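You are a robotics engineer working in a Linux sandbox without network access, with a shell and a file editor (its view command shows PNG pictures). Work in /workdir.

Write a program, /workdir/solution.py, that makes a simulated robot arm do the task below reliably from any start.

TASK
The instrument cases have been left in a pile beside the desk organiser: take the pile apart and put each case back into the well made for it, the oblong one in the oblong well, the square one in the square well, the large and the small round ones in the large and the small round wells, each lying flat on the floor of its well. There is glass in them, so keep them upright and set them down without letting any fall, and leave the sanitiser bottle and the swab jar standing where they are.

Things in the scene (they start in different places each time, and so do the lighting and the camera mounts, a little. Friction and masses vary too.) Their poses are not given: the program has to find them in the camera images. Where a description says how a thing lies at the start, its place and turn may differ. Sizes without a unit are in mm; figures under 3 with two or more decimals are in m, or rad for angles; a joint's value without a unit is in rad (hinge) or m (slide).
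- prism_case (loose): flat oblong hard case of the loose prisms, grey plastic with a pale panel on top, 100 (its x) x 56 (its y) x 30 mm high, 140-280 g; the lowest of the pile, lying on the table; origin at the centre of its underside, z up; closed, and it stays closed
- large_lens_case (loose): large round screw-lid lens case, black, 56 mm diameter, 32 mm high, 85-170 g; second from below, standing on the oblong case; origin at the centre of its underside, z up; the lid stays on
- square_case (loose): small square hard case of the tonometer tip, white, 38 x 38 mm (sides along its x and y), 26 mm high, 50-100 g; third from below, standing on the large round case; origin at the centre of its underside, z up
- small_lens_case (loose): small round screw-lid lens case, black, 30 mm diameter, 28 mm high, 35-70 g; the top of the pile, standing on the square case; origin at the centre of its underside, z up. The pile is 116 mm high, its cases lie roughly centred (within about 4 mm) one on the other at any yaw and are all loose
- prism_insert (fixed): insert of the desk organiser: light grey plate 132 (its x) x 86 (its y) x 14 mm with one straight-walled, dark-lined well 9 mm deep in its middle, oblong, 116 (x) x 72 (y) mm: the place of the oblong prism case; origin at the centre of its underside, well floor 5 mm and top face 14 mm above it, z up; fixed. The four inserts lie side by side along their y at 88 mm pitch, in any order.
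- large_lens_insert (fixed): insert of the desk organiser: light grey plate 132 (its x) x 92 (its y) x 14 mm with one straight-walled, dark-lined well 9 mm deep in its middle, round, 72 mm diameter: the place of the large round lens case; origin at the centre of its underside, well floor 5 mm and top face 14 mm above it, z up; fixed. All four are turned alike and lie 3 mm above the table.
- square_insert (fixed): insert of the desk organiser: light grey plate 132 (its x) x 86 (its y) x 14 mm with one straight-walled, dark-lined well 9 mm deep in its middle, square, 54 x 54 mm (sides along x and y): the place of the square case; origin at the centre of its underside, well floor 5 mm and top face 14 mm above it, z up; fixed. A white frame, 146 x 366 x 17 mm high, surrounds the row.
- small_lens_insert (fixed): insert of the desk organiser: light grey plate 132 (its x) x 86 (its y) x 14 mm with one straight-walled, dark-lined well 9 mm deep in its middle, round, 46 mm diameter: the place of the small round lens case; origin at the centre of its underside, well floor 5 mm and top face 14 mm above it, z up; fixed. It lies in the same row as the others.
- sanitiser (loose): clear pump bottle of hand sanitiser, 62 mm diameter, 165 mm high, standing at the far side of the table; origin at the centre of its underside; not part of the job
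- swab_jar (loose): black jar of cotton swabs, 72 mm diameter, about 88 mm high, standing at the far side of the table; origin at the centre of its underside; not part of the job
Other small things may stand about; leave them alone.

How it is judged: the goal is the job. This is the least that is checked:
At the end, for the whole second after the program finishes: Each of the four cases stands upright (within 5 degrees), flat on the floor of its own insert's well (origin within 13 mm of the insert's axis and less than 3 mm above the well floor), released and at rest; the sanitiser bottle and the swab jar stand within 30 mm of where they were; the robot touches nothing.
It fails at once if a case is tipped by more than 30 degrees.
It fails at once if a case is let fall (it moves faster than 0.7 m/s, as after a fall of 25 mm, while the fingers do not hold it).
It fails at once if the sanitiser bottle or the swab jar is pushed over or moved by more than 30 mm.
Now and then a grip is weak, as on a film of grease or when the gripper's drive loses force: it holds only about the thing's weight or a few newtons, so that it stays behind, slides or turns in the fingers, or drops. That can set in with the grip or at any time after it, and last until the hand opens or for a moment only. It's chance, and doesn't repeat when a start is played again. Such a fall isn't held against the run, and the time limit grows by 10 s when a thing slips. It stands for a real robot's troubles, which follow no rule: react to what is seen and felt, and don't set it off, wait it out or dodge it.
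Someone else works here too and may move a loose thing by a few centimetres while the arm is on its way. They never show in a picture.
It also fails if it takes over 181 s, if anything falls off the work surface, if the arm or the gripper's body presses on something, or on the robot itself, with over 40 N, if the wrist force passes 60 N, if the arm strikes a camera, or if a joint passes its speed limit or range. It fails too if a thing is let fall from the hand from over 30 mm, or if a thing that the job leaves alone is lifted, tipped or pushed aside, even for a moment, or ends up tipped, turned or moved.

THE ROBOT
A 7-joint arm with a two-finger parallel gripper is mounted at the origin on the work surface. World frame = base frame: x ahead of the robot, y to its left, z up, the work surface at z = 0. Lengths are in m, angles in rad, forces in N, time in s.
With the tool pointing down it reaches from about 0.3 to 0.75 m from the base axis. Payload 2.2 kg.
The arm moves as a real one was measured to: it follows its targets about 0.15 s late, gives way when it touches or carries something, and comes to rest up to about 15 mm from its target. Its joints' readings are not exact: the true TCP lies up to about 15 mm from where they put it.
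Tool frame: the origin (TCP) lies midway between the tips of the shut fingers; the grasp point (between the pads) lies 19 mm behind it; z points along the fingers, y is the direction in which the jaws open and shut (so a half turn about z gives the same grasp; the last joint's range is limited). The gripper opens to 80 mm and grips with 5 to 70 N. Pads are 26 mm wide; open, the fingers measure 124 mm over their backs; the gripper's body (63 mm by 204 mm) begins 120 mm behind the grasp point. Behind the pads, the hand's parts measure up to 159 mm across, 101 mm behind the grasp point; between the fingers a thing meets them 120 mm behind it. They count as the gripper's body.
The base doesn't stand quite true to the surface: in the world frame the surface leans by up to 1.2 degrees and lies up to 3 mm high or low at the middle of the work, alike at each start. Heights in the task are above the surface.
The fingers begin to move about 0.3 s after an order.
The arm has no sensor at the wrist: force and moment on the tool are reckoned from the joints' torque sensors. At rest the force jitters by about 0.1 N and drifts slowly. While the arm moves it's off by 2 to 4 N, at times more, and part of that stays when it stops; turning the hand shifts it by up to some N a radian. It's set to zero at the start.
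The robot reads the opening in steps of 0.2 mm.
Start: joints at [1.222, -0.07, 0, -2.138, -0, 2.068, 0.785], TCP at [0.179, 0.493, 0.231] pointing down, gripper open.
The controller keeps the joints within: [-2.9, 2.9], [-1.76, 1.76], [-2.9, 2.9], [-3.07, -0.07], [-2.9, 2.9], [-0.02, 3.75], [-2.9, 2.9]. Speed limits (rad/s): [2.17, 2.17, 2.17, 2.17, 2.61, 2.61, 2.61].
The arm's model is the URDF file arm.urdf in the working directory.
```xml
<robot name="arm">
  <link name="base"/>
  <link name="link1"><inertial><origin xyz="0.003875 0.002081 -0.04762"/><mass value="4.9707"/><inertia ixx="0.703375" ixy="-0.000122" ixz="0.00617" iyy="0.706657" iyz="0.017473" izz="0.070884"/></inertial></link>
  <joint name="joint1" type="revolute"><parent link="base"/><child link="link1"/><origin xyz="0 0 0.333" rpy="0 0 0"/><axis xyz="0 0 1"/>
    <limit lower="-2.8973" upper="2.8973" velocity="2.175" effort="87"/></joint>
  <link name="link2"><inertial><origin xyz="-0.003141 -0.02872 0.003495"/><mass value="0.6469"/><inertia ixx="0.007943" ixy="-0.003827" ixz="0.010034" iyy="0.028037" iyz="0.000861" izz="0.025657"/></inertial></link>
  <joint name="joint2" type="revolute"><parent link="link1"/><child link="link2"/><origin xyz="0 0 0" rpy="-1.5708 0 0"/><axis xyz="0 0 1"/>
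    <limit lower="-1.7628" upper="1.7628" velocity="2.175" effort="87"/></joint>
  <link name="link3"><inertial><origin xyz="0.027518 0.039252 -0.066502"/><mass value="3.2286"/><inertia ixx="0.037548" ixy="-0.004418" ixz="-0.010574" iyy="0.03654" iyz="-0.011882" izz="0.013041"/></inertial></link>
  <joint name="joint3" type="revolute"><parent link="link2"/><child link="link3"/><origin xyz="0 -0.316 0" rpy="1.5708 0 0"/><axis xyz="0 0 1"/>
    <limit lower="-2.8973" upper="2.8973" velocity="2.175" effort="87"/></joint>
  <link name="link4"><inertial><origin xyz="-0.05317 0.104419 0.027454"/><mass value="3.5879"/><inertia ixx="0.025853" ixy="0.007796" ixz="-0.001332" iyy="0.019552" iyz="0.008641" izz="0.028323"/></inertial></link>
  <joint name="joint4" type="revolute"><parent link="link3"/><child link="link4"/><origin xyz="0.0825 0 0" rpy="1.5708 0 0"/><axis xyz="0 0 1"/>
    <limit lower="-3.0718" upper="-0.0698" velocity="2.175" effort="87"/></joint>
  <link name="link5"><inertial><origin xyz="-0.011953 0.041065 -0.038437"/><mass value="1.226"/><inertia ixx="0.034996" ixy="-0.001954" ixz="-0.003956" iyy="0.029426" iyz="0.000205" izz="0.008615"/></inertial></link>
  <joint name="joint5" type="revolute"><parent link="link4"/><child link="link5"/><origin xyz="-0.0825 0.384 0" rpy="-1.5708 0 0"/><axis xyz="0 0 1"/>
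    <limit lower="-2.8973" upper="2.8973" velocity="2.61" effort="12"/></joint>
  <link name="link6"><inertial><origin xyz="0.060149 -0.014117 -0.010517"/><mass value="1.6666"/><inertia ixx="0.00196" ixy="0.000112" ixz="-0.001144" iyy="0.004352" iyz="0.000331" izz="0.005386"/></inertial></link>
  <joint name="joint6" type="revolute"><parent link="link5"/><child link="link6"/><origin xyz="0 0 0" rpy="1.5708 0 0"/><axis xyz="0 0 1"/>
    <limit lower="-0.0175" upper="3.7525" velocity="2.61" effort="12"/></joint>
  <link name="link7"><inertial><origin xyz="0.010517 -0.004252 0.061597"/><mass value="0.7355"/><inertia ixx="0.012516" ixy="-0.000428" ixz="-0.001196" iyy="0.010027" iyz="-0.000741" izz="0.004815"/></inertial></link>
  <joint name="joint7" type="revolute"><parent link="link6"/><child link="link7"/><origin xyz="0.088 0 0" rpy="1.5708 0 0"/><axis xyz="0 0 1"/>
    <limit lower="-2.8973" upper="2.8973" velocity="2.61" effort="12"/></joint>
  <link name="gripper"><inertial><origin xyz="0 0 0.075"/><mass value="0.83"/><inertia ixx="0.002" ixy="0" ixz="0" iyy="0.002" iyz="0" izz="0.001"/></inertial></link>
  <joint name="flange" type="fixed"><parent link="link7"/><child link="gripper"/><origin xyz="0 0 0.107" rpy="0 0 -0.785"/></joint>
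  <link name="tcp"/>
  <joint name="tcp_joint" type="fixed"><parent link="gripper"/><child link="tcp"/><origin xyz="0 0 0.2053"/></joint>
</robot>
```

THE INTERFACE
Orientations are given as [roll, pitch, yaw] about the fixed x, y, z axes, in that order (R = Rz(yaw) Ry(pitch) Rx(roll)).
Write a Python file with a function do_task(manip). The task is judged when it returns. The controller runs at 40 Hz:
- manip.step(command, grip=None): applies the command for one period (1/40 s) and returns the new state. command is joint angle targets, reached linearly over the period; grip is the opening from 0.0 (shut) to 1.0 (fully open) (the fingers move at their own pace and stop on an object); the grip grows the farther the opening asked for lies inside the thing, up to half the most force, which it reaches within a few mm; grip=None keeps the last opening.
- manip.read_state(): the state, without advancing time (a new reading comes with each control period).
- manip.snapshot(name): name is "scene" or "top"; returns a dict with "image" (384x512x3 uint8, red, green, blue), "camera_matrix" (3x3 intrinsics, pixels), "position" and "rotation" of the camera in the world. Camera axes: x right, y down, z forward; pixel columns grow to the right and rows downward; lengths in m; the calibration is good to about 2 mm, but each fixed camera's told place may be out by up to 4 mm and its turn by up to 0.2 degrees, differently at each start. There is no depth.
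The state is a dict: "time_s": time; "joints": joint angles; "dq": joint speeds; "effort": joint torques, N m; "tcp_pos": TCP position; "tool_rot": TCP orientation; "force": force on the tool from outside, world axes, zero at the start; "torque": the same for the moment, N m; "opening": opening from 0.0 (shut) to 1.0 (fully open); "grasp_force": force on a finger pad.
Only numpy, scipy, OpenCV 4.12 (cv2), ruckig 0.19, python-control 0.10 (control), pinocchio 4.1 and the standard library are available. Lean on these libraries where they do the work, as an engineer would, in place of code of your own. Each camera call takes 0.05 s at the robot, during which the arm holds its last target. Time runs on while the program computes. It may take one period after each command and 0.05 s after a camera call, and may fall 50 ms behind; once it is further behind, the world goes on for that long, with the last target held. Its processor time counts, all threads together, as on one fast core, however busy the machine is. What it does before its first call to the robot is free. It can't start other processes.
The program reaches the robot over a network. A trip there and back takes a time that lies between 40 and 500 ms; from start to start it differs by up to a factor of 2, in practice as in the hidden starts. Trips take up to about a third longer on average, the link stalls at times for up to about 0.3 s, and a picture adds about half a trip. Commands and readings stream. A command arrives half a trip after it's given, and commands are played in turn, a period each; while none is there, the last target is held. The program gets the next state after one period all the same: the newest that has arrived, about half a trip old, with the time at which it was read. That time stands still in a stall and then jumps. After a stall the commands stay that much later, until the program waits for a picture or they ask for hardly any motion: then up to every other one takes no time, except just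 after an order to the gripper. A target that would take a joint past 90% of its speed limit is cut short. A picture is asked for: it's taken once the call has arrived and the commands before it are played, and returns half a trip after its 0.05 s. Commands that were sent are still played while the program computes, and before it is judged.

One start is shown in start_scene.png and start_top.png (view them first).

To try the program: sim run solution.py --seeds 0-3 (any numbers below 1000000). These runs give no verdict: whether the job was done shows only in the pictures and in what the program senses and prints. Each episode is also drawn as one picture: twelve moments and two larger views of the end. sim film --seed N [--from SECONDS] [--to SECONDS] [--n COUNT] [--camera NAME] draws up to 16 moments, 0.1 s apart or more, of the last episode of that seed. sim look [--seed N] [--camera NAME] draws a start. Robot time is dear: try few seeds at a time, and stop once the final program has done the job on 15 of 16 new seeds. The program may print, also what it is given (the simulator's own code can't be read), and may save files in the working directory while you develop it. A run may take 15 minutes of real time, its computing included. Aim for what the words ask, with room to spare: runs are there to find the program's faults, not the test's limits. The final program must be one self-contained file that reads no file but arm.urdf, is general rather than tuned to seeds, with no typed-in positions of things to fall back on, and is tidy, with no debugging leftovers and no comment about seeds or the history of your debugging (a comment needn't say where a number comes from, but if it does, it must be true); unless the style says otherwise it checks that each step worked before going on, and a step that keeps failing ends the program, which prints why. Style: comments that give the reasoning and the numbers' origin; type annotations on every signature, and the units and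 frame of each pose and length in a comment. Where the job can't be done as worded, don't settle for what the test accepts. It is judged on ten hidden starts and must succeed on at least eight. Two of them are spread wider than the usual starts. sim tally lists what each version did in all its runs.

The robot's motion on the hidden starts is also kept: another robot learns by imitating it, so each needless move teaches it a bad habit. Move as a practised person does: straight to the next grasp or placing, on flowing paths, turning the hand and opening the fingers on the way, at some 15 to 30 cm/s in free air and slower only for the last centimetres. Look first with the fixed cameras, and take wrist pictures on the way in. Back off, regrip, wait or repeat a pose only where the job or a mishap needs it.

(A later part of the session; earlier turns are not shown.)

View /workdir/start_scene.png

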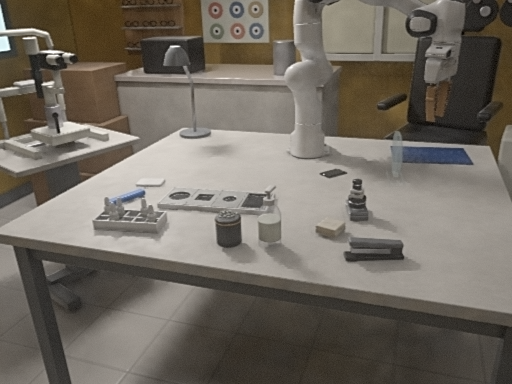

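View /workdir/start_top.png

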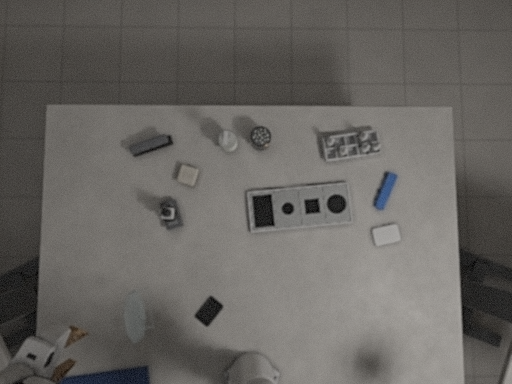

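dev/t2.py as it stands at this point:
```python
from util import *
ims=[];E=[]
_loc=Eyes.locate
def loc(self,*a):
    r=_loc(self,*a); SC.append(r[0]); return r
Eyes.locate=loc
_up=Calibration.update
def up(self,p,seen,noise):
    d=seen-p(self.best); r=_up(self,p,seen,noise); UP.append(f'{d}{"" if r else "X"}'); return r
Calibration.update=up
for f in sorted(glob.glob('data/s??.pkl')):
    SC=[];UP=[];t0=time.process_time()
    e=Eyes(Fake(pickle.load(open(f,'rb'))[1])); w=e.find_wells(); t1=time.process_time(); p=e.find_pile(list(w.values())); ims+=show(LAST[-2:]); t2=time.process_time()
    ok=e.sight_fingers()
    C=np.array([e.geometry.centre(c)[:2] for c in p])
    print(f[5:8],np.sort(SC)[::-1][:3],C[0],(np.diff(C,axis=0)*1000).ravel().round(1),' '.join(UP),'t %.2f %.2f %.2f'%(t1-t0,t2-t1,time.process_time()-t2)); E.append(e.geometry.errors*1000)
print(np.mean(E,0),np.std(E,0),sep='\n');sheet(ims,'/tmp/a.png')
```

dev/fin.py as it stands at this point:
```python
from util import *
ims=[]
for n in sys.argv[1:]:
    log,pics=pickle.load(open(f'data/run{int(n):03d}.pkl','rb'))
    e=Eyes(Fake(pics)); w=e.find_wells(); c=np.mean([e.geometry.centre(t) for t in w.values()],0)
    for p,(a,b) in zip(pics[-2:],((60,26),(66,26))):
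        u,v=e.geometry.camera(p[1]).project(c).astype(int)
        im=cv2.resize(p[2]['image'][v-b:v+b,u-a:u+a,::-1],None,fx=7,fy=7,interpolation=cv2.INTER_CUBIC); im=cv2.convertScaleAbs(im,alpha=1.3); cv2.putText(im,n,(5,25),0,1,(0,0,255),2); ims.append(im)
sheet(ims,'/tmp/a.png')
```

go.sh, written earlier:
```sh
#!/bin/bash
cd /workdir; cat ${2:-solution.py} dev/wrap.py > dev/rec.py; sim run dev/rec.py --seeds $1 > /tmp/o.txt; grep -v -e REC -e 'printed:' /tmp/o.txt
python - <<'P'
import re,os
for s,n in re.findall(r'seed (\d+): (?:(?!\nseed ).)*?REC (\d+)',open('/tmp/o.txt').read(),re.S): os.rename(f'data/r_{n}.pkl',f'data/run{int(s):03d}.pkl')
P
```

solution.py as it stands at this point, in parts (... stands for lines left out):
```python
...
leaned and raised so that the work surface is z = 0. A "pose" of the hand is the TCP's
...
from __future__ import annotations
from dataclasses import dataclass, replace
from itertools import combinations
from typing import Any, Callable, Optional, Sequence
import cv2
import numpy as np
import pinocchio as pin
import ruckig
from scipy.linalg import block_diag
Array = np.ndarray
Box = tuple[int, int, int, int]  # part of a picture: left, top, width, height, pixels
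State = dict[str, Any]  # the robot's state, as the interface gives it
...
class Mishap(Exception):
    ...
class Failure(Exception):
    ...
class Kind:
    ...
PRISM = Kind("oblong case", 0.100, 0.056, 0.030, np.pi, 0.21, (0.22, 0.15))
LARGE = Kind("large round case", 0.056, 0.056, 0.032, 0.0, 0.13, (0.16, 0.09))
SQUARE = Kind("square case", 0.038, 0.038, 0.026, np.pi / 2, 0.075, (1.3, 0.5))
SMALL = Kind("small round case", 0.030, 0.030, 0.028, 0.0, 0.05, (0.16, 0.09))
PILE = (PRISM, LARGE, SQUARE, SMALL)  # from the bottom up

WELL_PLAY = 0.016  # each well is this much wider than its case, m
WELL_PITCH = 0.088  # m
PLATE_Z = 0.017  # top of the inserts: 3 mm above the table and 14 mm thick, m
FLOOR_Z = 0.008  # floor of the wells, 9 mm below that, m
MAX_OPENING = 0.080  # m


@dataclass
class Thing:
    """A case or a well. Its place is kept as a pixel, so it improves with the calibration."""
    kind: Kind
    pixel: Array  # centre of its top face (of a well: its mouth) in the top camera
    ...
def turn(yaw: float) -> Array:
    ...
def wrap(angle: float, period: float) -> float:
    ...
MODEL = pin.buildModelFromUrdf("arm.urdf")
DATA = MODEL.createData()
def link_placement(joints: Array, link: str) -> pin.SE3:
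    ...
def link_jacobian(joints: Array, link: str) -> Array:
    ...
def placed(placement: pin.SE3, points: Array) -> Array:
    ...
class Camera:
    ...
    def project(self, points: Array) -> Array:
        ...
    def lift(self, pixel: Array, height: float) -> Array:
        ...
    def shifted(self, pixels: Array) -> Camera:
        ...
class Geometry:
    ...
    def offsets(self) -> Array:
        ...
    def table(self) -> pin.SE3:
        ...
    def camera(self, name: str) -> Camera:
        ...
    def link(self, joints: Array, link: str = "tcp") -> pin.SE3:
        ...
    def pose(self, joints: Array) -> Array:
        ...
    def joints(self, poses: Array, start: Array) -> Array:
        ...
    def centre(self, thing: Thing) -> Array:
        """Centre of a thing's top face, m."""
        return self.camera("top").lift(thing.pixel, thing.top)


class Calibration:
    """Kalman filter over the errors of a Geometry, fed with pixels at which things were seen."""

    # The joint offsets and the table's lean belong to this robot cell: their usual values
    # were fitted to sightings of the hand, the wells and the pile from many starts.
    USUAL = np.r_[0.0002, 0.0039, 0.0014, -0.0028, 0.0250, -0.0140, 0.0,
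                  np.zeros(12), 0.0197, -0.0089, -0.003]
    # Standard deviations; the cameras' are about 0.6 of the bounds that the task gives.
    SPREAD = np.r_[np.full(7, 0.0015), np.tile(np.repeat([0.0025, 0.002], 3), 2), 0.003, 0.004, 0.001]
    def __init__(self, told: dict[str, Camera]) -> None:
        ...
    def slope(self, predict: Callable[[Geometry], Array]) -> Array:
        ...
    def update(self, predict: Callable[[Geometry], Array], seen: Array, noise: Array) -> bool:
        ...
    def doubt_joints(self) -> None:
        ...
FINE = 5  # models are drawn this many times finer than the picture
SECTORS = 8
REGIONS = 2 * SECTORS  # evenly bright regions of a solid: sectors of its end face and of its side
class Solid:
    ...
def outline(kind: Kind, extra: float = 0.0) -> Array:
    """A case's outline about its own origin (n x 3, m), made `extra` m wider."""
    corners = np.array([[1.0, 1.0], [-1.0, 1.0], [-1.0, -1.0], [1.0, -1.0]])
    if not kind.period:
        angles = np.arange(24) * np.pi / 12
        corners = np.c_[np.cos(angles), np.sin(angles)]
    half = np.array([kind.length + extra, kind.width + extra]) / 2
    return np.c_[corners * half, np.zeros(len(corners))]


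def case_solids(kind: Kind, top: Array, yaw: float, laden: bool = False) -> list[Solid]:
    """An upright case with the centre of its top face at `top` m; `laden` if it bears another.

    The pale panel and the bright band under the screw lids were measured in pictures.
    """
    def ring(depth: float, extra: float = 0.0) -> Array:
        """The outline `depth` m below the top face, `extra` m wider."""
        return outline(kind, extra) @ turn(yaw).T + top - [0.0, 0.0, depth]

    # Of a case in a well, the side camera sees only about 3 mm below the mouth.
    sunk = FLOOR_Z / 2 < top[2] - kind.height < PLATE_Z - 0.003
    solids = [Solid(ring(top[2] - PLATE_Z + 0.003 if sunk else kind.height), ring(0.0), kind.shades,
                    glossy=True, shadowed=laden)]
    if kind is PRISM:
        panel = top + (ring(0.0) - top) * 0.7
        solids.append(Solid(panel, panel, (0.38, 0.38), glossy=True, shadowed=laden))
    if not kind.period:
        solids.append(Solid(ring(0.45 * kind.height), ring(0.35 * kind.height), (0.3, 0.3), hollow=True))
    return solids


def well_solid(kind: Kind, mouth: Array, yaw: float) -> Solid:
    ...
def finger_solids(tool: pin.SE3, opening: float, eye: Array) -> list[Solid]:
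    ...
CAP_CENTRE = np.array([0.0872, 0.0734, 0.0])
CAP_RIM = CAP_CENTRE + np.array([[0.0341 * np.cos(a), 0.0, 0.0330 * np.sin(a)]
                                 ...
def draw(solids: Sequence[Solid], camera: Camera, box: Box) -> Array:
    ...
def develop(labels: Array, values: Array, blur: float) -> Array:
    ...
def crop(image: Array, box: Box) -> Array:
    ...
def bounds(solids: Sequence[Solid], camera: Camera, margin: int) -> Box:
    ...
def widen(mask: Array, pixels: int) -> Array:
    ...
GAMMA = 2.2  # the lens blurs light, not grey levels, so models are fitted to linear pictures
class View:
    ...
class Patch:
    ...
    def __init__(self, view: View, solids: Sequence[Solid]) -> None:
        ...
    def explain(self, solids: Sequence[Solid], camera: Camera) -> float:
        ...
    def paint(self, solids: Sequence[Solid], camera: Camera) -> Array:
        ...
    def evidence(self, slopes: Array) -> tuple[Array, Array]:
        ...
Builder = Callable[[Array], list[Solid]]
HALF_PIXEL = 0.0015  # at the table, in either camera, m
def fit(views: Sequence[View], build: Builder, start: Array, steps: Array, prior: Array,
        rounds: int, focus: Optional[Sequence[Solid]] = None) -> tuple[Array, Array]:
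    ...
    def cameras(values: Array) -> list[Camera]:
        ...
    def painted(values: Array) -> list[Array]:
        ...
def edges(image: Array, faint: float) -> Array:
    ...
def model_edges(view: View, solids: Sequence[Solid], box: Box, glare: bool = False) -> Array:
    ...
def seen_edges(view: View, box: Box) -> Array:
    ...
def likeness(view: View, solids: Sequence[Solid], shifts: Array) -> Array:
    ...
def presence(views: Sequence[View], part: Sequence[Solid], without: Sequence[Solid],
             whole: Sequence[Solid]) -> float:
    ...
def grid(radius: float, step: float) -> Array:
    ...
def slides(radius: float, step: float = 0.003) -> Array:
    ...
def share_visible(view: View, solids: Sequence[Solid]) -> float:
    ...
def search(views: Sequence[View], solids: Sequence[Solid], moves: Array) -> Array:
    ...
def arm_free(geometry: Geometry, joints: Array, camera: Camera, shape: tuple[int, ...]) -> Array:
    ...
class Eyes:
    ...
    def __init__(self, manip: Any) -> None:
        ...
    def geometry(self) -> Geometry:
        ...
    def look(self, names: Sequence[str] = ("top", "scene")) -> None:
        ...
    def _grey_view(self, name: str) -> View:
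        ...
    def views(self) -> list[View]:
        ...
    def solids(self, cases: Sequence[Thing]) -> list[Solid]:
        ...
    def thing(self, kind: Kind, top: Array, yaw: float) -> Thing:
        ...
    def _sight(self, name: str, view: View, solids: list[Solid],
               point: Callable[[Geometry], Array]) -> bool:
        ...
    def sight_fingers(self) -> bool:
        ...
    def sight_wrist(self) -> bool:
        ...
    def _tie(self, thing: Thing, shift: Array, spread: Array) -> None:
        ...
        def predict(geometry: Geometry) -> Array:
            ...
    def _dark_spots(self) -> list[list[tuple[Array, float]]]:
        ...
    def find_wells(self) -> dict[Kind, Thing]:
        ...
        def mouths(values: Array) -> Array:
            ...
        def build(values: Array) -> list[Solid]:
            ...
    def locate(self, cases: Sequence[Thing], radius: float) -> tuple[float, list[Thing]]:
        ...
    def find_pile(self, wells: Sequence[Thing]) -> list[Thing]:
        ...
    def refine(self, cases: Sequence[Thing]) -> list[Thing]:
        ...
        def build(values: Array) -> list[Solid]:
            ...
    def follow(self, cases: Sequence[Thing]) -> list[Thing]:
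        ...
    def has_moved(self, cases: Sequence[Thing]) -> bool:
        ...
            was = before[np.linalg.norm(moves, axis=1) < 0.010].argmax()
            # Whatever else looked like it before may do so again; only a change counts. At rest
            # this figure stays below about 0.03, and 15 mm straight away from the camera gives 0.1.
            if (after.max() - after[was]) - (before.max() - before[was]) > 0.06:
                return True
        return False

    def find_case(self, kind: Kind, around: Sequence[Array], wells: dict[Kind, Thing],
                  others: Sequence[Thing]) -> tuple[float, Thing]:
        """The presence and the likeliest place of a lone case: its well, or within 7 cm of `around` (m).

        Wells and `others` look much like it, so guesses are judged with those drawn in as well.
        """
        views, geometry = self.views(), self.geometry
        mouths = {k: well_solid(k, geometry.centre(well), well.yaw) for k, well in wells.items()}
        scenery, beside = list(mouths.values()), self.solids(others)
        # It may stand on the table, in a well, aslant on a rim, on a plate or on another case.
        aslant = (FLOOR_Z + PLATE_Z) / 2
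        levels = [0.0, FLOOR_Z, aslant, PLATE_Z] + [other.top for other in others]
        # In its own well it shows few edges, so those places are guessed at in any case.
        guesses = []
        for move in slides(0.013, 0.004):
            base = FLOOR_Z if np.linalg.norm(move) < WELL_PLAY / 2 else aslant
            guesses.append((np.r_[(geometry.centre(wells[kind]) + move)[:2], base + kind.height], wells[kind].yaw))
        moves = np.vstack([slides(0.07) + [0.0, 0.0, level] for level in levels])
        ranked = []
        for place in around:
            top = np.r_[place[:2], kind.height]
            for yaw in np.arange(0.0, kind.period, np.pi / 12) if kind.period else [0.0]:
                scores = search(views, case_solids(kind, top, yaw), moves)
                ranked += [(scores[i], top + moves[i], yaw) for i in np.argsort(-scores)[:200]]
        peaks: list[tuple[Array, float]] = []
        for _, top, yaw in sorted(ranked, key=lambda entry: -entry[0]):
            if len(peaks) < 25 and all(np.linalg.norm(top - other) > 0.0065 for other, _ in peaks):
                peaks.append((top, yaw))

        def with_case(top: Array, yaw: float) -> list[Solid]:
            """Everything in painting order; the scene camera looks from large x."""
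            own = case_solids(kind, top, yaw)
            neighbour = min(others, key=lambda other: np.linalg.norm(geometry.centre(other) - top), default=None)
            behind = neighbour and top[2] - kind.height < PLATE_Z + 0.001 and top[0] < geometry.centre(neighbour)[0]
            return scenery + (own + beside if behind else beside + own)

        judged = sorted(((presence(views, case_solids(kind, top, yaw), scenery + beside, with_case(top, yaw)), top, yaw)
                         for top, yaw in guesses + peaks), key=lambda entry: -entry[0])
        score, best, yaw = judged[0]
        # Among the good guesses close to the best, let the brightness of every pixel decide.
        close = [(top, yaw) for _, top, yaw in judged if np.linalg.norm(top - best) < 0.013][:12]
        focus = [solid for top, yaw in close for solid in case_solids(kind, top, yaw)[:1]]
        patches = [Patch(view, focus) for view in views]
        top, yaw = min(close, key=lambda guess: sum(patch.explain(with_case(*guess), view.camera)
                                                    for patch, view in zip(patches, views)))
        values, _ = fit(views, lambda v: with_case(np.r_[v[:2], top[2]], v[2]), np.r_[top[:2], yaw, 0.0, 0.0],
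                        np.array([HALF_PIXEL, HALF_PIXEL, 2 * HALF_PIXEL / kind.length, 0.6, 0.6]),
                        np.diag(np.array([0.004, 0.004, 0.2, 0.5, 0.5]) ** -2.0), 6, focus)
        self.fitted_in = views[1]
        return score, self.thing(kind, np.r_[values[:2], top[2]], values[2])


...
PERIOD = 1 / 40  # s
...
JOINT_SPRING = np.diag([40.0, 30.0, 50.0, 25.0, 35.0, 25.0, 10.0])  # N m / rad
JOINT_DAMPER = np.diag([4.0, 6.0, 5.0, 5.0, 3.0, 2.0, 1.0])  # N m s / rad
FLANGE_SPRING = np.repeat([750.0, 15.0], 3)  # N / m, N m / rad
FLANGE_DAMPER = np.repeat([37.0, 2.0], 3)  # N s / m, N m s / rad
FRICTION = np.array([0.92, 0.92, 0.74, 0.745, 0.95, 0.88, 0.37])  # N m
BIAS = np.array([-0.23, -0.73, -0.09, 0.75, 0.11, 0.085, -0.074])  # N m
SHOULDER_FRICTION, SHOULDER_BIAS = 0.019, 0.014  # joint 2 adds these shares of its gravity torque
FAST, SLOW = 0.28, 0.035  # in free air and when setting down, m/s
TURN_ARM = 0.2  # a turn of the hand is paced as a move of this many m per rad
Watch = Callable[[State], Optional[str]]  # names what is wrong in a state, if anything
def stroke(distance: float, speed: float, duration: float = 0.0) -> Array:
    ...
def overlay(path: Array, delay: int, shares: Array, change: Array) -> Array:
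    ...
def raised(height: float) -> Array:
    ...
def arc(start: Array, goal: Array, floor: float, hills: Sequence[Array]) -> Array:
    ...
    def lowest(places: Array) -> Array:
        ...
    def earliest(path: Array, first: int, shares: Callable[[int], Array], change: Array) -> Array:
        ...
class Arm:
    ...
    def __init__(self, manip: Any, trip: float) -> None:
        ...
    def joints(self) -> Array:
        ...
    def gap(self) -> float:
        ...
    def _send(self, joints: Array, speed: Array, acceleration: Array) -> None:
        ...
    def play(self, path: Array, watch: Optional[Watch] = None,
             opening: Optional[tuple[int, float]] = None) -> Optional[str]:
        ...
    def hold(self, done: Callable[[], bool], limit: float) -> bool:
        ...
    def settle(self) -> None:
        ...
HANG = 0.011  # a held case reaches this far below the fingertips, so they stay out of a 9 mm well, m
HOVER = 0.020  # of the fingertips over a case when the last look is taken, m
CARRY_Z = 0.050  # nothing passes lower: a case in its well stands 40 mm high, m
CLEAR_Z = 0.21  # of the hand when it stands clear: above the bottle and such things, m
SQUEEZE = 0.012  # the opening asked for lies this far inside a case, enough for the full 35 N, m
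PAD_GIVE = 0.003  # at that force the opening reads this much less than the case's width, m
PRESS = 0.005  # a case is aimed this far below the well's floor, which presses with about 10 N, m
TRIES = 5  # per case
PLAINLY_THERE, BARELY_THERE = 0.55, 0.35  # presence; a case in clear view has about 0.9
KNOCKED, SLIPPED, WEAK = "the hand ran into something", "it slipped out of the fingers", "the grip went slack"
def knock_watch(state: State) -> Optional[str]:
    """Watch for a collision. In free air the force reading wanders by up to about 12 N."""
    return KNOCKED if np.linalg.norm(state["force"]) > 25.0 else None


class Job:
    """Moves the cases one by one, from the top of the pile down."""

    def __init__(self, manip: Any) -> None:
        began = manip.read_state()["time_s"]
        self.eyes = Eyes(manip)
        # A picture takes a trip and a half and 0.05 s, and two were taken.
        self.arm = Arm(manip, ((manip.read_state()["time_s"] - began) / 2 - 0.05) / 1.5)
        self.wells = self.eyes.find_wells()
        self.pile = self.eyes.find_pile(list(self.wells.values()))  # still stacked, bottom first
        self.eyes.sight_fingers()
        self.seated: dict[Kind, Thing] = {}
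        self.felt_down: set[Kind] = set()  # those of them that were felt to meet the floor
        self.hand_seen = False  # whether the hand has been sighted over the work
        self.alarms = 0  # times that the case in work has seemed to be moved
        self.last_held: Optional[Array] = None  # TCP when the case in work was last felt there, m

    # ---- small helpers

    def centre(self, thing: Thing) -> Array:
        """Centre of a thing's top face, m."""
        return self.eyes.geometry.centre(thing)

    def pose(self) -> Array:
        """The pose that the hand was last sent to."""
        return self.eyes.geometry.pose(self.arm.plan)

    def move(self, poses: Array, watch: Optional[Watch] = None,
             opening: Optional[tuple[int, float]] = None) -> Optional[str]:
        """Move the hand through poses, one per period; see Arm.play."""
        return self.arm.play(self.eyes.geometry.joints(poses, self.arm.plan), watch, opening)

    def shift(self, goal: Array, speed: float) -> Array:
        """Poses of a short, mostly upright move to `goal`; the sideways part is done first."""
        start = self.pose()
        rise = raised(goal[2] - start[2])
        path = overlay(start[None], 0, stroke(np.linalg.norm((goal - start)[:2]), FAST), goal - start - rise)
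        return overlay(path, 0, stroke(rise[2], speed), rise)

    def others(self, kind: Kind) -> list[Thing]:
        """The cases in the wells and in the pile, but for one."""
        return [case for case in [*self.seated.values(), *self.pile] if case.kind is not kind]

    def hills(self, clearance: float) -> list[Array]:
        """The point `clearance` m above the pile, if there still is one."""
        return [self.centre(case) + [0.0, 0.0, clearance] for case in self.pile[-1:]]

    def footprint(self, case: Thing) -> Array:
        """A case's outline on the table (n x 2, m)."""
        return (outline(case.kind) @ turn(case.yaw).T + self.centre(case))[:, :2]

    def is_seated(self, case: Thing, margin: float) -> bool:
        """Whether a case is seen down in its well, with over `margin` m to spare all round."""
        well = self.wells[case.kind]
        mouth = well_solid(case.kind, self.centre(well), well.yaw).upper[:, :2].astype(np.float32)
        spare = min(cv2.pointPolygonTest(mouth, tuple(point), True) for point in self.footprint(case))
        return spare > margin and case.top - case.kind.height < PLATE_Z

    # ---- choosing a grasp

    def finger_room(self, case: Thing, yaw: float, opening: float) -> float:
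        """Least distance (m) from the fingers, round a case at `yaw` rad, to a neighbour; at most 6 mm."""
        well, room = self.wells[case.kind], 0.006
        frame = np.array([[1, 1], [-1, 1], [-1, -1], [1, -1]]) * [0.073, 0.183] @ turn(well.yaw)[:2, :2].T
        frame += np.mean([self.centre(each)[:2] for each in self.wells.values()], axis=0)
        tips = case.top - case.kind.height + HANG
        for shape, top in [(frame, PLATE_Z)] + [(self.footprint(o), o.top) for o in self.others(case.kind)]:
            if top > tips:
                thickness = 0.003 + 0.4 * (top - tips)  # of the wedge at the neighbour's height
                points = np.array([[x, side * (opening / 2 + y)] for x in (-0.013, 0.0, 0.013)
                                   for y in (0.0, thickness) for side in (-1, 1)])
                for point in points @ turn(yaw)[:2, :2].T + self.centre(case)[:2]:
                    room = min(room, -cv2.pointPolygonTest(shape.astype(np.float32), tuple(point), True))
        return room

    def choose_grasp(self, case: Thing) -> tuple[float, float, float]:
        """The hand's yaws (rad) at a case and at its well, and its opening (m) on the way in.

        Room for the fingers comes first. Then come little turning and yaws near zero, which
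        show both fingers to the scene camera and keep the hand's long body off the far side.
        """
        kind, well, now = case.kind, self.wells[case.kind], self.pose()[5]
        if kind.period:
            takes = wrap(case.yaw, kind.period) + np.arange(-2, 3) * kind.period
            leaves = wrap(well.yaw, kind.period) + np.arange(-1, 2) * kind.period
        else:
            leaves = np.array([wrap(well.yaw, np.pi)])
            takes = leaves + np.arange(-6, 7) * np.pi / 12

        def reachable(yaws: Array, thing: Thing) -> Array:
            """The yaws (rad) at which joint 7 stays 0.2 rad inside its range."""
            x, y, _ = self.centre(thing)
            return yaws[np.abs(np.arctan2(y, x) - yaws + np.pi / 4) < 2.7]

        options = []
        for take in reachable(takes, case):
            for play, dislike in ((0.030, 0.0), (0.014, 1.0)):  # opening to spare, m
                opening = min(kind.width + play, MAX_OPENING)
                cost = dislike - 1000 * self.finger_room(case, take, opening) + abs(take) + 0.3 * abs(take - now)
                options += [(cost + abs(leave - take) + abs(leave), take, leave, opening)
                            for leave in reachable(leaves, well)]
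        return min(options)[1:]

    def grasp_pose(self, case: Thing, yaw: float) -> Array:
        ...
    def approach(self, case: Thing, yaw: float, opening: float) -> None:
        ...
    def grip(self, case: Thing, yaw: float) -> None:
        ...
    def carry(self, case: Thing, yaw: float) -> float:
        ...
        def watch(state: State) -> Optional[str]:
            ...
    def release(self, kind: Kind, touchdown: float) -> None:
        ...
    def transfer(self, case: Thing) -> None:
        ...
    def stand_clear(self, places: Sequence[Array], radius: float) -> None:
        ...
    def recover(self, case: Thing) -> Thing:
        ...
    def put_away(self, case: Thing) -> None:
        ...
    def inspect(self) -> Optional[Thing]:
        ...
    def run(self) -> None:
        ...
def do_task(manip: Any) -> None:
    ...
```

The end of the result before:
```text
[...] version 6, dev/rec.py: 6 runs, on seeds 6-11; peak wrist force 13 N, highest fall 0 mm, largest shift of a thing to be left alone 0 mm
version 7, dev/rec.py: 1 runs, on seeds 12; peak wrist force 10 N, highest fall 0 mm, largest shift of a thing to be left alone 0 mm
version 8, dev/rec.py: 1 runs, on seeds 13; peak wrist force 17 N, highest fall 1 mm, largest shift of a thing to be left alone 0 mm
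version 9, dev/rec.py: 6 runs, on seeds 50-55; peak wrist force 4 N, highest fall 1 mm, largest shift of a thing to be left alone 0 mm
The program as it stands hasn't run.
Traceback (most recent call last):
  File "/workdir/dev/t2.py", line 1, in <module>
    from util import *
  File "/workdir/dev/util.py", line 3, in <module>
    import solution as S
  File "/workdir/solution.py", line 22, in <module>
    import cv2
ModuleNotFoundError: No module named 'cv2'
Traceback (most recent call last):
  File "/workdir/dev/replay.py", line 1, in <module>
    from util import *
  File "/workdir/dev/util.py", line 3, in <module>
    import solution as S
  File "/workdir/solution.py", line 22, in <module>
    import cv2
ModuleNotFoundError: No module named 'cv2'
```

```bash
cd /workdir && export OMP_NUM_THREADS=1 && python dev/t2.py | cut -c1-130; python dev/replay.py
```

```text
s00 [0.88 0.38 0.37] [ 0.53 -0.25] [ 1.9  0.9 -0.5 -2.2  1.8 -0.3] [ 0.67 -3.13] [ 0.04 -0.31] [-0.21 -0.12] [0.01 0.15] [ 0.54 -1
s01 [0.76 0.45 0.39] [0.61 0.15] [ 2.9 -0.9 -1.   3.5  0.1 -3.2] [-1.4   1.01] [-0.82  0.21] [-0.19  0.09] [-0.44 -0.05] [ 1.21 -1
s02 [0.69 0.69 0.42] [ 0.63 -0.2 ] [-0.1  1.2 -3.2  1.1  2.9 -1.2] [ 0.94 -0.23] [0.27 0.19] [0.24 0.02] [-0.19 -0.03] [0.65 0.38]
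s03 [0.82 0.8  0.4 ] [0.46 0.26] [-0.8  1.6 -1.5 -2.5  2.7  0.4] [ 0.4  -0.16] [0.28 0.26] [ 0.03 -0.12] [-0.74  0.32] t 0.10 0.70
s04 [0.76 0.42 0.38] [ 0.56 -0.12] [ 0.9 -2.5  0.7 -2.1  4.6  0.6] [ 0.06 -1.26] [ 0.05 -0.23] [-0.11 -0.01] [-0.04 -0.03] [-0.51 
s05 [0.79 0.4  0.39] [0.67 0.18] [-1.8  3.4 -3.2  1.3  1.2  1.6] [-0.98 -0.86] [-0.4  -0.13] [-0.12 -0.13] [0.39 0.13] [ 0.01 -0.8
s06 [0.74 0.35 0.33] [ 0.66 -0.28] [-0.2  3.4 -4.4  0.9  3.   3. ] [0.24 0.23] [-0.6  -0.07] [0.05 0.01] [-0.33 -0.04] [-0.09 -0.4
s07 [0.89 0.44 0.44] [0.51 0.13] [ 0.7 -0.4 -0.4 -0.2 -0.4 -1.5] [ 1.13 -1.21] [ 0.16 -0.11] [ 0.4  -0.08] [0.09 0.04] [ 0.5  -0.9
s08 [0.82 0.41 0.41] [ 0.51 -0.17] [-0.3  2.2 -4.2 -2.8  4.1  2. ] [0.52 0.67] [0.01 0.27] [-0.25  0.15] [ 0.04 -0.23] [ 0.3 -0.3]
s09 [0.75 0.73 0.42] [0.65 0.11] [-1.6  0.6  1.4 -0.6  2.3 -0.2] [ 1.51 -0.04] [-0.48 -0.37] [0.02 0.2 ] [-0.32 -0.34] [ 0.22 -1.0
s10 [0.78 0.39 0.37] [ 0.62 -0.14] [ 1.9  3.3 -2.4  2.3  0.7 -1.7] [1.33 0.5 ] [-0.12  0.01] [ 0.08 -0.03] [0.09 0.11] [ 0.19 -0.1
s11 [0.85 0.84 0.42] [ 0.46 -0.21] [-1.3  0.1 -0.8  2.2  3.8  0.6] [-0.79 -0.36] [-0.03 -0.07] [-0.18 -0.07] [-0.08 -0.2 ] [-0.26 
s12 [0.8  0.78 0.38] [0.63 0.21] [ 3.5  1.2 -2.6  1.9  0.9 -4.4] [0.41 1.16] [-0.5   0.05] [-0.37  0.04] [-0.87  0.54] [-0.02 -0.2
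s13 [0.79 0.4  0.37] [0.58 0.25] [-5.9  0.1 -2.7  0.3  1.5  1.2] [ 0.79 -0.42] [-0.33  0.03] [-0.09  0.02] [-0.44  0.13] [0.43 0.0
s14 [0.8  0.39 0.38] [0.5  0.08] [-1.6  0.7 -2.9  0.7 -0.   1.6] [-0.63  0.55] [-0.03  0.03] [ 0.13 -0.05] [-0.32  0.  ] [ 0.67 -1
s15 [0.86 0.83 0.36] [ 0.63 -0.23] [-2.2  1.8 -2.   4.3  1.6 -2.7] [0.21 0.49] [-0.04  0.3 ] [-0.05 -0.04] [-0.22 -0.15] [-0.03  0
s16 [0.84 0.83 0.36] [0.62 0.23] [ 1.3 -2.2 -0.5 -2.3  1.9  1.5] [2.55 1.19] [-0.24  0.12] [-0.29  0.07] [0.31 0.08] [ 0.23 -0.22]
s17 [0.78 0.77 0.46] [ 0.48 -0.18] [-3.3 -3.1 -2.1 -3.4  1.5  1.6] [-2.35  0.74] [-0.09  0.05] [0.03 0.02] [-0.09  0.13] [-0.22  0
s18 [0.72 0.68 0.4 ] [0.5  0.17] [-1.   2.5 -3.6  3.6  1.5 -1.2] [1.45 1.  ] [-0.21  0.04] [-0.44  0.34] [0.21 0.08] [ 0.87 -0.01]
s19 [0.79 0.43 0.35] [0.53 0.22] [ 2.6 -3.  -2.9 -2.   2.7 -0.6] [ 0.01 -1.6 ] [-0.37 -0.15] [-0.   -0.16] [-0.01 -0.04] [ 0.42 -0
s20 [0.71 0.71 0.47] [0.46 0.15] [-1.3 -2.2 -3.9 -1.9  3.3 -2.3] [ 0.96 -0.2 ] [ 0.04 -0.06] [-0.    0.05] [-0.2  0.2] [-0.48  0.0
s21 [0.8  0.41 0.34] [ 0.58 -0.2 ] [ 2.1  1.  -1.6  3.4  4.4 -2.1] [-0.87 -1.02] [-0.23 -0.35] [ 0.12 -0.08] [-0.19 -0.12] [ 0.13 
[  0.25   3.71   1.45  -2.61  25.02 -13.95   0.     0.16  -0.13  -0.24  -0.06  -0.11  -0.08   0.02  -0.16  -0.2   -0.29  -0.39   0
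[0.07 0.23 0.07 0.23 0.03 0.09 0.   0.73 0.95 0.62 0.74 0.56 0.21 0.7  0.82 1.13 0.61 1.22 0.92 0.68 0.35 0.2 ]
0  (0.93) small [3.3] (1.00) squar [-1.2 -1.2] (0.88) large [0.6 0.7 1.5] (1.13) oblon [1.9 2.  2.  1.7]
1  (1.11) small [-0.9] (0.98) squar [-1.1 -1.1] (1.20) large [-1.1 -1.  -0.8] (1.22) oblon [ 0.2  0.  -0.1 -0.3]
2  (0.87) small [6.1] (0.95) squar [-0.9 -0.3] (0.45) large [164.2 164.2 165.3][ 630.77 -202.16  630.75 -202.08  631.93 -202.04]
3  (1.00) small [0.2] (1.02) squar [1.4 1.3] (1.06) large [2.  1.9 2.9] (1.20) oblon [1.2 1.2 1.  0.4]
4  (1.06) small [1.1] (0.97) squar [-0.1 -0.6] (0.73) large [2.4 2.5 3.3] (1.12) oblon [1.2 1.1 0.8 0.4]
5  (1.24) small [0.9] (1.00) squar [1.3 0.4] (1.20) large [-1.8  0.3  1. ] (1.16) oblon [0.9 1.5 1.6 0.6]
6  (1.09) small [-0.6] (1.00) squar [ 0.2 -0.5] (1.06) large [ 0.7 -0.5  0.4] (1.24) oblon [1.1 0.3 0.1 0.1]
7  (1.03) small [2.5] (0.95) squar [ 0.3 -0.3] (1.00) large [ 0.1 -0.1 -0.4] (1.29) oblon [ 0.1 -0.7  0.2 -0.1]
8  (1.01) small [2.4] (0.99) squar [-0.4 -0.3] (1.06) large [1.7 2.  3.1] (1.07) oblon [1.7 2.1 1.9 1.9]
9  (0.97) small [-0.7] (0.87) squar [-1.7 -1.1] (1.09) large [-0.9  0.3 -0.4] (1.20) oblon [ 1.   1.   0.8 -0.6]
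10  (0.98) small [2.] (0.96) squar [0.2 0.1] (0.96) large [0.7 0.4 3.1][ 626.31 -137.97  625.98 -138.03  628.79 -137.8 ]
11  (1.04) small [1.1] (0.95) squar [0.9 0.1] (0.96) large [-0.6 -1.7  0. ] (1.16) oblon [1.4 1.1 1.2 1.5]
12  (0.81) small [15.3] (1.03) squar [36.1 43.7] (0.23)[632.02 211.2  632.25 219.67]
13  (0.98) small [5.9] (0.90) squar [203.5 204. ] (0.32)[572.94 247.71 574.15 248.14 574.98 247.08]
mean [ 2.76 17.45 14.92  0.57] rms [ 4.93 55.76 47.76  0.99] max [ 15.34 203.97 165.32   1.89]
```

```bash
cd /workdir && (cat solution.py; echo "PLAN={'small round case':('table',.075,0.),'square case':('plate',[.045,.02],.5),'large round case':('rim',[-.011,0,0]),'oblong case':('rim',[.012,0,0])}"; cat dev/inject.py dev/verbose.py 2>/dev/null) > /dev/null
cat > dev/verbose.py <<'P'

_fc=Eyes.find_case
def _f(self,kind,*a):
    r=_fc(self,kind,*a); print('   found',kind.name,round(r[0],2),self.geometry.centre(r[1])*1000); return r
Eyes.find_case=_f
_cv=Job.carry
def _c2(self,case,yaw):
    r=_cv(self,case,yaw); print('  down',case.kind.name,round(r*1000,1),round(self.arm.gap*1000,1),round(self.arm.state['grasp_force']),round(self.arm.state['time_s'],1)); return r
Job.carry=_c2
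P
cp data/run012.pkl data/old012.pkl; cp data/run013.pkl data/old013.pkl
(cat solution.py dev/verbose.py; echo "PLAN={'small round case':('table',.075,0.),'square case':('plate',[.045,.02],.5),'large round case':('rim',[-.011,0,0]),'oblong case':('rim',[.012,0,0])}"; cat dev/inject.py) > dev/inj.py; dev/go.sh 12 dev/inj.py; mv data/run012.pkl data/run060.pkl; mv data/old012.pkl data/run012.pkl; python dev/fin.py 60
```

```text
seed 12: ran (95.33 s, 7.47 s of it while the program computed)
  peaks (forces smoothed over 0.04 s; joint_speed as a share of its limit): {'wrist_N': 16.51, 'joint_speed': 0.62}
    INJECTED small round case [619.41 135.45  12.     0.     0.     0.  ]
    The small round case: it slipped out of the fingers; looking again.
       found small round case 0.92 [619.95 132.52  28.  ]
      down small round case -0.1 26.7 35 19.5
    INJECTED square case [ 626.5  -121.21   29.      0.      0.    500.  ]
    The square case: it slipped out of the fingers; looking again.
       found square case 1.09 [ 624.99 -117.93   62.  ]
    The square case: the grasp did not take; looking again.
       found square case 1.08 [ 624.73 -117.62   62.  ]
    The square case: the grasp did not take; looking again.
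       found square case 1.08 [ 625.15 -117.69   56.  ]
      down square case 12.4 34.3 35 49.6
    The square case: it touched down 12 mm high; looking again.
       found square case 1.01 [ 580.65 -139.51   34.  ]
      down large round case 7.4 52.9 35 60.2
    The large round case: it touched down 7 mm high; looking again.
       found large round case 0.99 [583.12 -54.26  44.5 ]
      down large round case 3.6 52.9 35 69.0
    The large round case: it touched down 4 mm high; looking again.
       found large round case 1.19 [591.13 -51.66  40.  ]
      down oblong case 5.1 53.5 35 80.1
    The oblong case: it touched down 5 mm high; looking again.
       found oblong case 1.12 [ 578.44 -227.95   42.5 ]
      down oblong case 2.5 53.7 35 88.0
    The oblong case: it touched down 3 mm high; looking again.
       found oblong case 1.25 [ 571.51 -227.57   38.  ]
       found oblong case 1.25 [ 571.48 -227.55   38.  ]
       found large round case 1.19 [590.89 -51.98  40.  ]
       found square case 1.02 [ 580.73 -139.86   34.  ]
       found small round case 0.81 [602.75  33.74  36.  ]
    All four cases are in their wells.
seed 12 drawn, picture: /workdir/pics/film_46_12.png
1 run
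```

```bash
cd /workdir && python - <<'P'
s=open('solution.py').read()
def rep(a,b):
    global s
    assert s.count(a)==1,(a,s.count(a))
    s=s.replace(a,b)
rep('''def case_solids(''','''def inset(shape: Array, points: Array) -> Array:
    """How far (m) each of some points (n x 2 or 3, m) lies inside an outline, seen from above."""
    contour = shape[:, :2].astype(np.float32)
    return np.array([cv2.pointPolygonTest(contour, (x, y), True) for x, y in points[:, :2]])


def case_solids(''')
rep('''        return self.camera("top").lift(thing.pixel, thing.top)
''','''        return self.camera("top").lift(thing.pixel, thing.top)

    def footprint(self, thing: Thing, extra: float = 0.0) -> Array:
        """The outline of a thing's top face (n x 3, m), made `extra` m wider."""
        return outline(thing.kind, extra) @ turn(thing.yaw).T + self.centre(thing)

    def organiser(self, wells: Sequence[Thing]) -> Array:
        """The outer corners (4 x 3, m) of the frame round the wells."""
        middle = np.mean([self.centre(well) for well in wells], axis=0)
        return np.c_[CORNERS * FRAME_SIZE / 2, np.zeros(4)] @ turn(wells[0].yaw).T + middle
''')
rep('''MAX_OPENING = 0.080  # m
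''','''FRAME_SIZE = np.array([0.146, 0.366])  # of the organiser, along the wells' x and y, m
MAX_OPENING = 0.080  # m
CORNERS = np.array([[1.0, 1.0], [-1.0, 1.0], [-1.0, -1.0], [1.0, -1.0]])  # of a square, anticlockwise
''')
rep('''    corners = np.array([[1.0, 1.0], [-1.0, 1.0], [-1.0, -1.0], [1.0, -1.0]])
    if not kind.period:
        angles = np.arange(24) * np.pi / 12
        corners = np.c_[np.cos(angles), np.sin(angles)]
''','''    angles = np.arange(24) * np.pi / 12
    corners = CORNERS if kind.period else np.c_[np.cos(angles), np.sin(angles)]
''')
# split find_case
a=s.index('    def find_case('); b=s.index('        def with_case(')
s=s[:a]+'''    def _footings(self, kind: Kind, places: Array, wells: Sequence[Thing],
                  others: Sequence[Thing]) -> Array:
        """Centres of the lid (n x 3, m) that a case could have if it stood at `places` (n x 3, m).

        It may stand on the table, on the organiser, aslant on a rim, in a well or on another
        case, wherever that is under its middle, give or take a pixel.
        """
        geometry, pixel = self.geometry, 2 * HALF_PIXEL
        on_frame = inset(geometry.organiser(wells), places)
        in_well = np.max([inset(geometry.footprint(well, WELL_PLAY), places) for well in wells], axis=0)
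        supports = [(0.0, -on_frame), (PLATE_Z, on_frame), (ASLANT_Z, in_well),
                    (FLOOR_Z, in_well - kind.width / 2)]
        supports += [(other.top, inset(geometry.footprint(other), places)) for other in others]
        return np.vstack([places[depth > -pixel] * [1.0, 1.0, 0.0] + [0.0, 0.0, level + kind.height]
                          for level, depth in supports])

    def _guesses(self, kind: Kind, around: Sequence[Array], wells: dict[Kind, Thing],
                 others: Sequence[Thing]) -> list[tuple[Array, float]]:
        """Centres of the lid (m) and yaws (rad) at which a lone case is worth looking for."""
        ranked, views = [], self.views()
        for place in around:
            top = np.r_[place[:2], kind.height]
            moves = self._footings(kind, top + slides(0.07), list(wells.values()), others) - top
            for yaw in np.arange(0.0, kind.period, np.pi / 12) if kind.period else [0.0]:
                scores = search(views, case_solids(kind, top, yaw), moves)
                ranked += [(scores[i], top + moves[i], yaw) for i in np.argsort(-scores)[:200]]
        guesses: list[tuple[Array, float]] = []
        for _, top, yaw in sorted(ranked, key=lambda entry: -entry[0]):
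            if len(guesses) < 25 and all(np.linalg.norm(top - other) > 0.0065 for other, _ in guesses):
                guesses.append((top, yaw))
        # In its own well it shows few edges, so those places are tried in any case.
        for move in slides(0.013, 0.004):
            level = FLOOR_Z if np.linalg.norm(move) < WELL_PLAY / 2 else ASLANT_Z
            place = self.geometry.centre(wells[kind]) + move
            guesses.append((np.r_[place[:2], level + kind.height], wells[kind].yaw))
        return guesses

    def find_case(self, kind: Kind, around: Sequence[Array], wells: dict[Kind, Thing],
                  others: Sequence[Thing]) -> tuple[float, Thing]:
        """The presence and the likeliest place of a lone case: its well, or within 7 cm of `around` (m).

        Wells and `others` look much like it, so guesses are judged with those drawn in as well.
        """
        views, geometry = self.views(), self.geometry
        scenery = [well_solid(well.kind, geometry.centre(well), well.yaw) for well in wells.values()]
        beside = self.solids(others)

'''+s[b:]
rep("for top, yaw in guesses + peaks)","for top, yaw in self._guesses(kind, around, wells, others))")
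rep('''FRAME_SIZE =''','''ASLANT_Z = (FLOOR_Z + PLATE_Z) / 2  # underside's centre of a case with one end on a well's rim, m
FRAME_SIZE =''')
a=s.index('    def footprint(self, case'); b=s.index('    # ---- choosing a grasp')
s=s[:a]+'''    def is_seated(self, case: Thing, margin: float) -> bool:
        """Whether a case is seen down in its well, with over `margin` m to spare all round."""
        geometry = self.eyes.geometry
        spare = inset(geometry.footprint(self.wells[case.kind], WELL_PLAY), geometry.footprint(case)).min()
        return spare > margin and case.top - case.kind.height < PLATE_Z - 0.001

'''+s[b:]
a=s.index('        well, room = self.wells[case.kind], 0.006'); b=s.index('    def choose_grasp')
s=s[:a]+'''        geometry, room = self.eyes.geometry, 0.006
        tips = case.top - case.kind.height + HANG
        neighbours = [geometry.footprint(other) for other in self.others(case.kind)]
        for shape in [geometry.organiser(list(self.wells.values()))] + neighbours:
            if shape[0, 2] > tips:
                thickness = 0.003 + 0.4 * (shape[0, 2] - tips)  # of the wedge at the neighbour's height
                points = np.array([[x, side * (opening / 2 + y), 0.0] for x in (-0.013, 0.0, 0.013)
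                                   for y in (0.0, thickness) for side in (-1, 1)])
                room = min(room, -inset(shape, points @ turn(yaw).T + self.centre(case)).max())
        return room

'''+s[b:]
open('solution.py','w').write(s)
P
sed -i "s/EX={12:/EX={60:{5:(SMALL,'table',[.619,.135,.012,0,0,0],3),13:(SQUARE,'plate',[.6265,-.1212,.029,0,0,.5],2)},12:/; s/\[12,13,50/[60,12,13,50/" dev/lone.py; OMP_NUM_THREADS=1 python dev/lone.py
```

View /workdir/pics/film_46_12.png

```text
multiprocessing.pool.RemoteTraceback: 
"""
Traceback (most recent call last):
  File "/workdir/dev/lone.py", line 14, in one
    F.i=i-1; e.look(); t0=time.process_time()
             ~~~~~~^^
  File "/workdir/solution.py", line 622, in look
    shots = {name: self.manip.snapshot(name) for name in names}
                   ~~~~~~~~~~~~~~~~~~~^^^^^^
  File "/workdir/dev/util.py", line 9, in snapshot
    p=s.pics[s.i]; assert p[1]==n; s.i+=1; s.st=p[3]; return p[2]
                          ^^^^^^^
AssertionError
"""

The above exception was the direct cause of the following exception:

Traceback (most recent call last):
  File "/workdir/dev/lone.py", line 21, in <module>
    R=Pool(4).map(one,[60,12,13,50,51,52,53,54,55]); print('\n'.join(sorted(sum([r[0] for r in R],[]),key=lambda x:x[3:]))); sheet(sum([r[1] for r in R],[]),'/tmp/a.png')
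AssertionError
```

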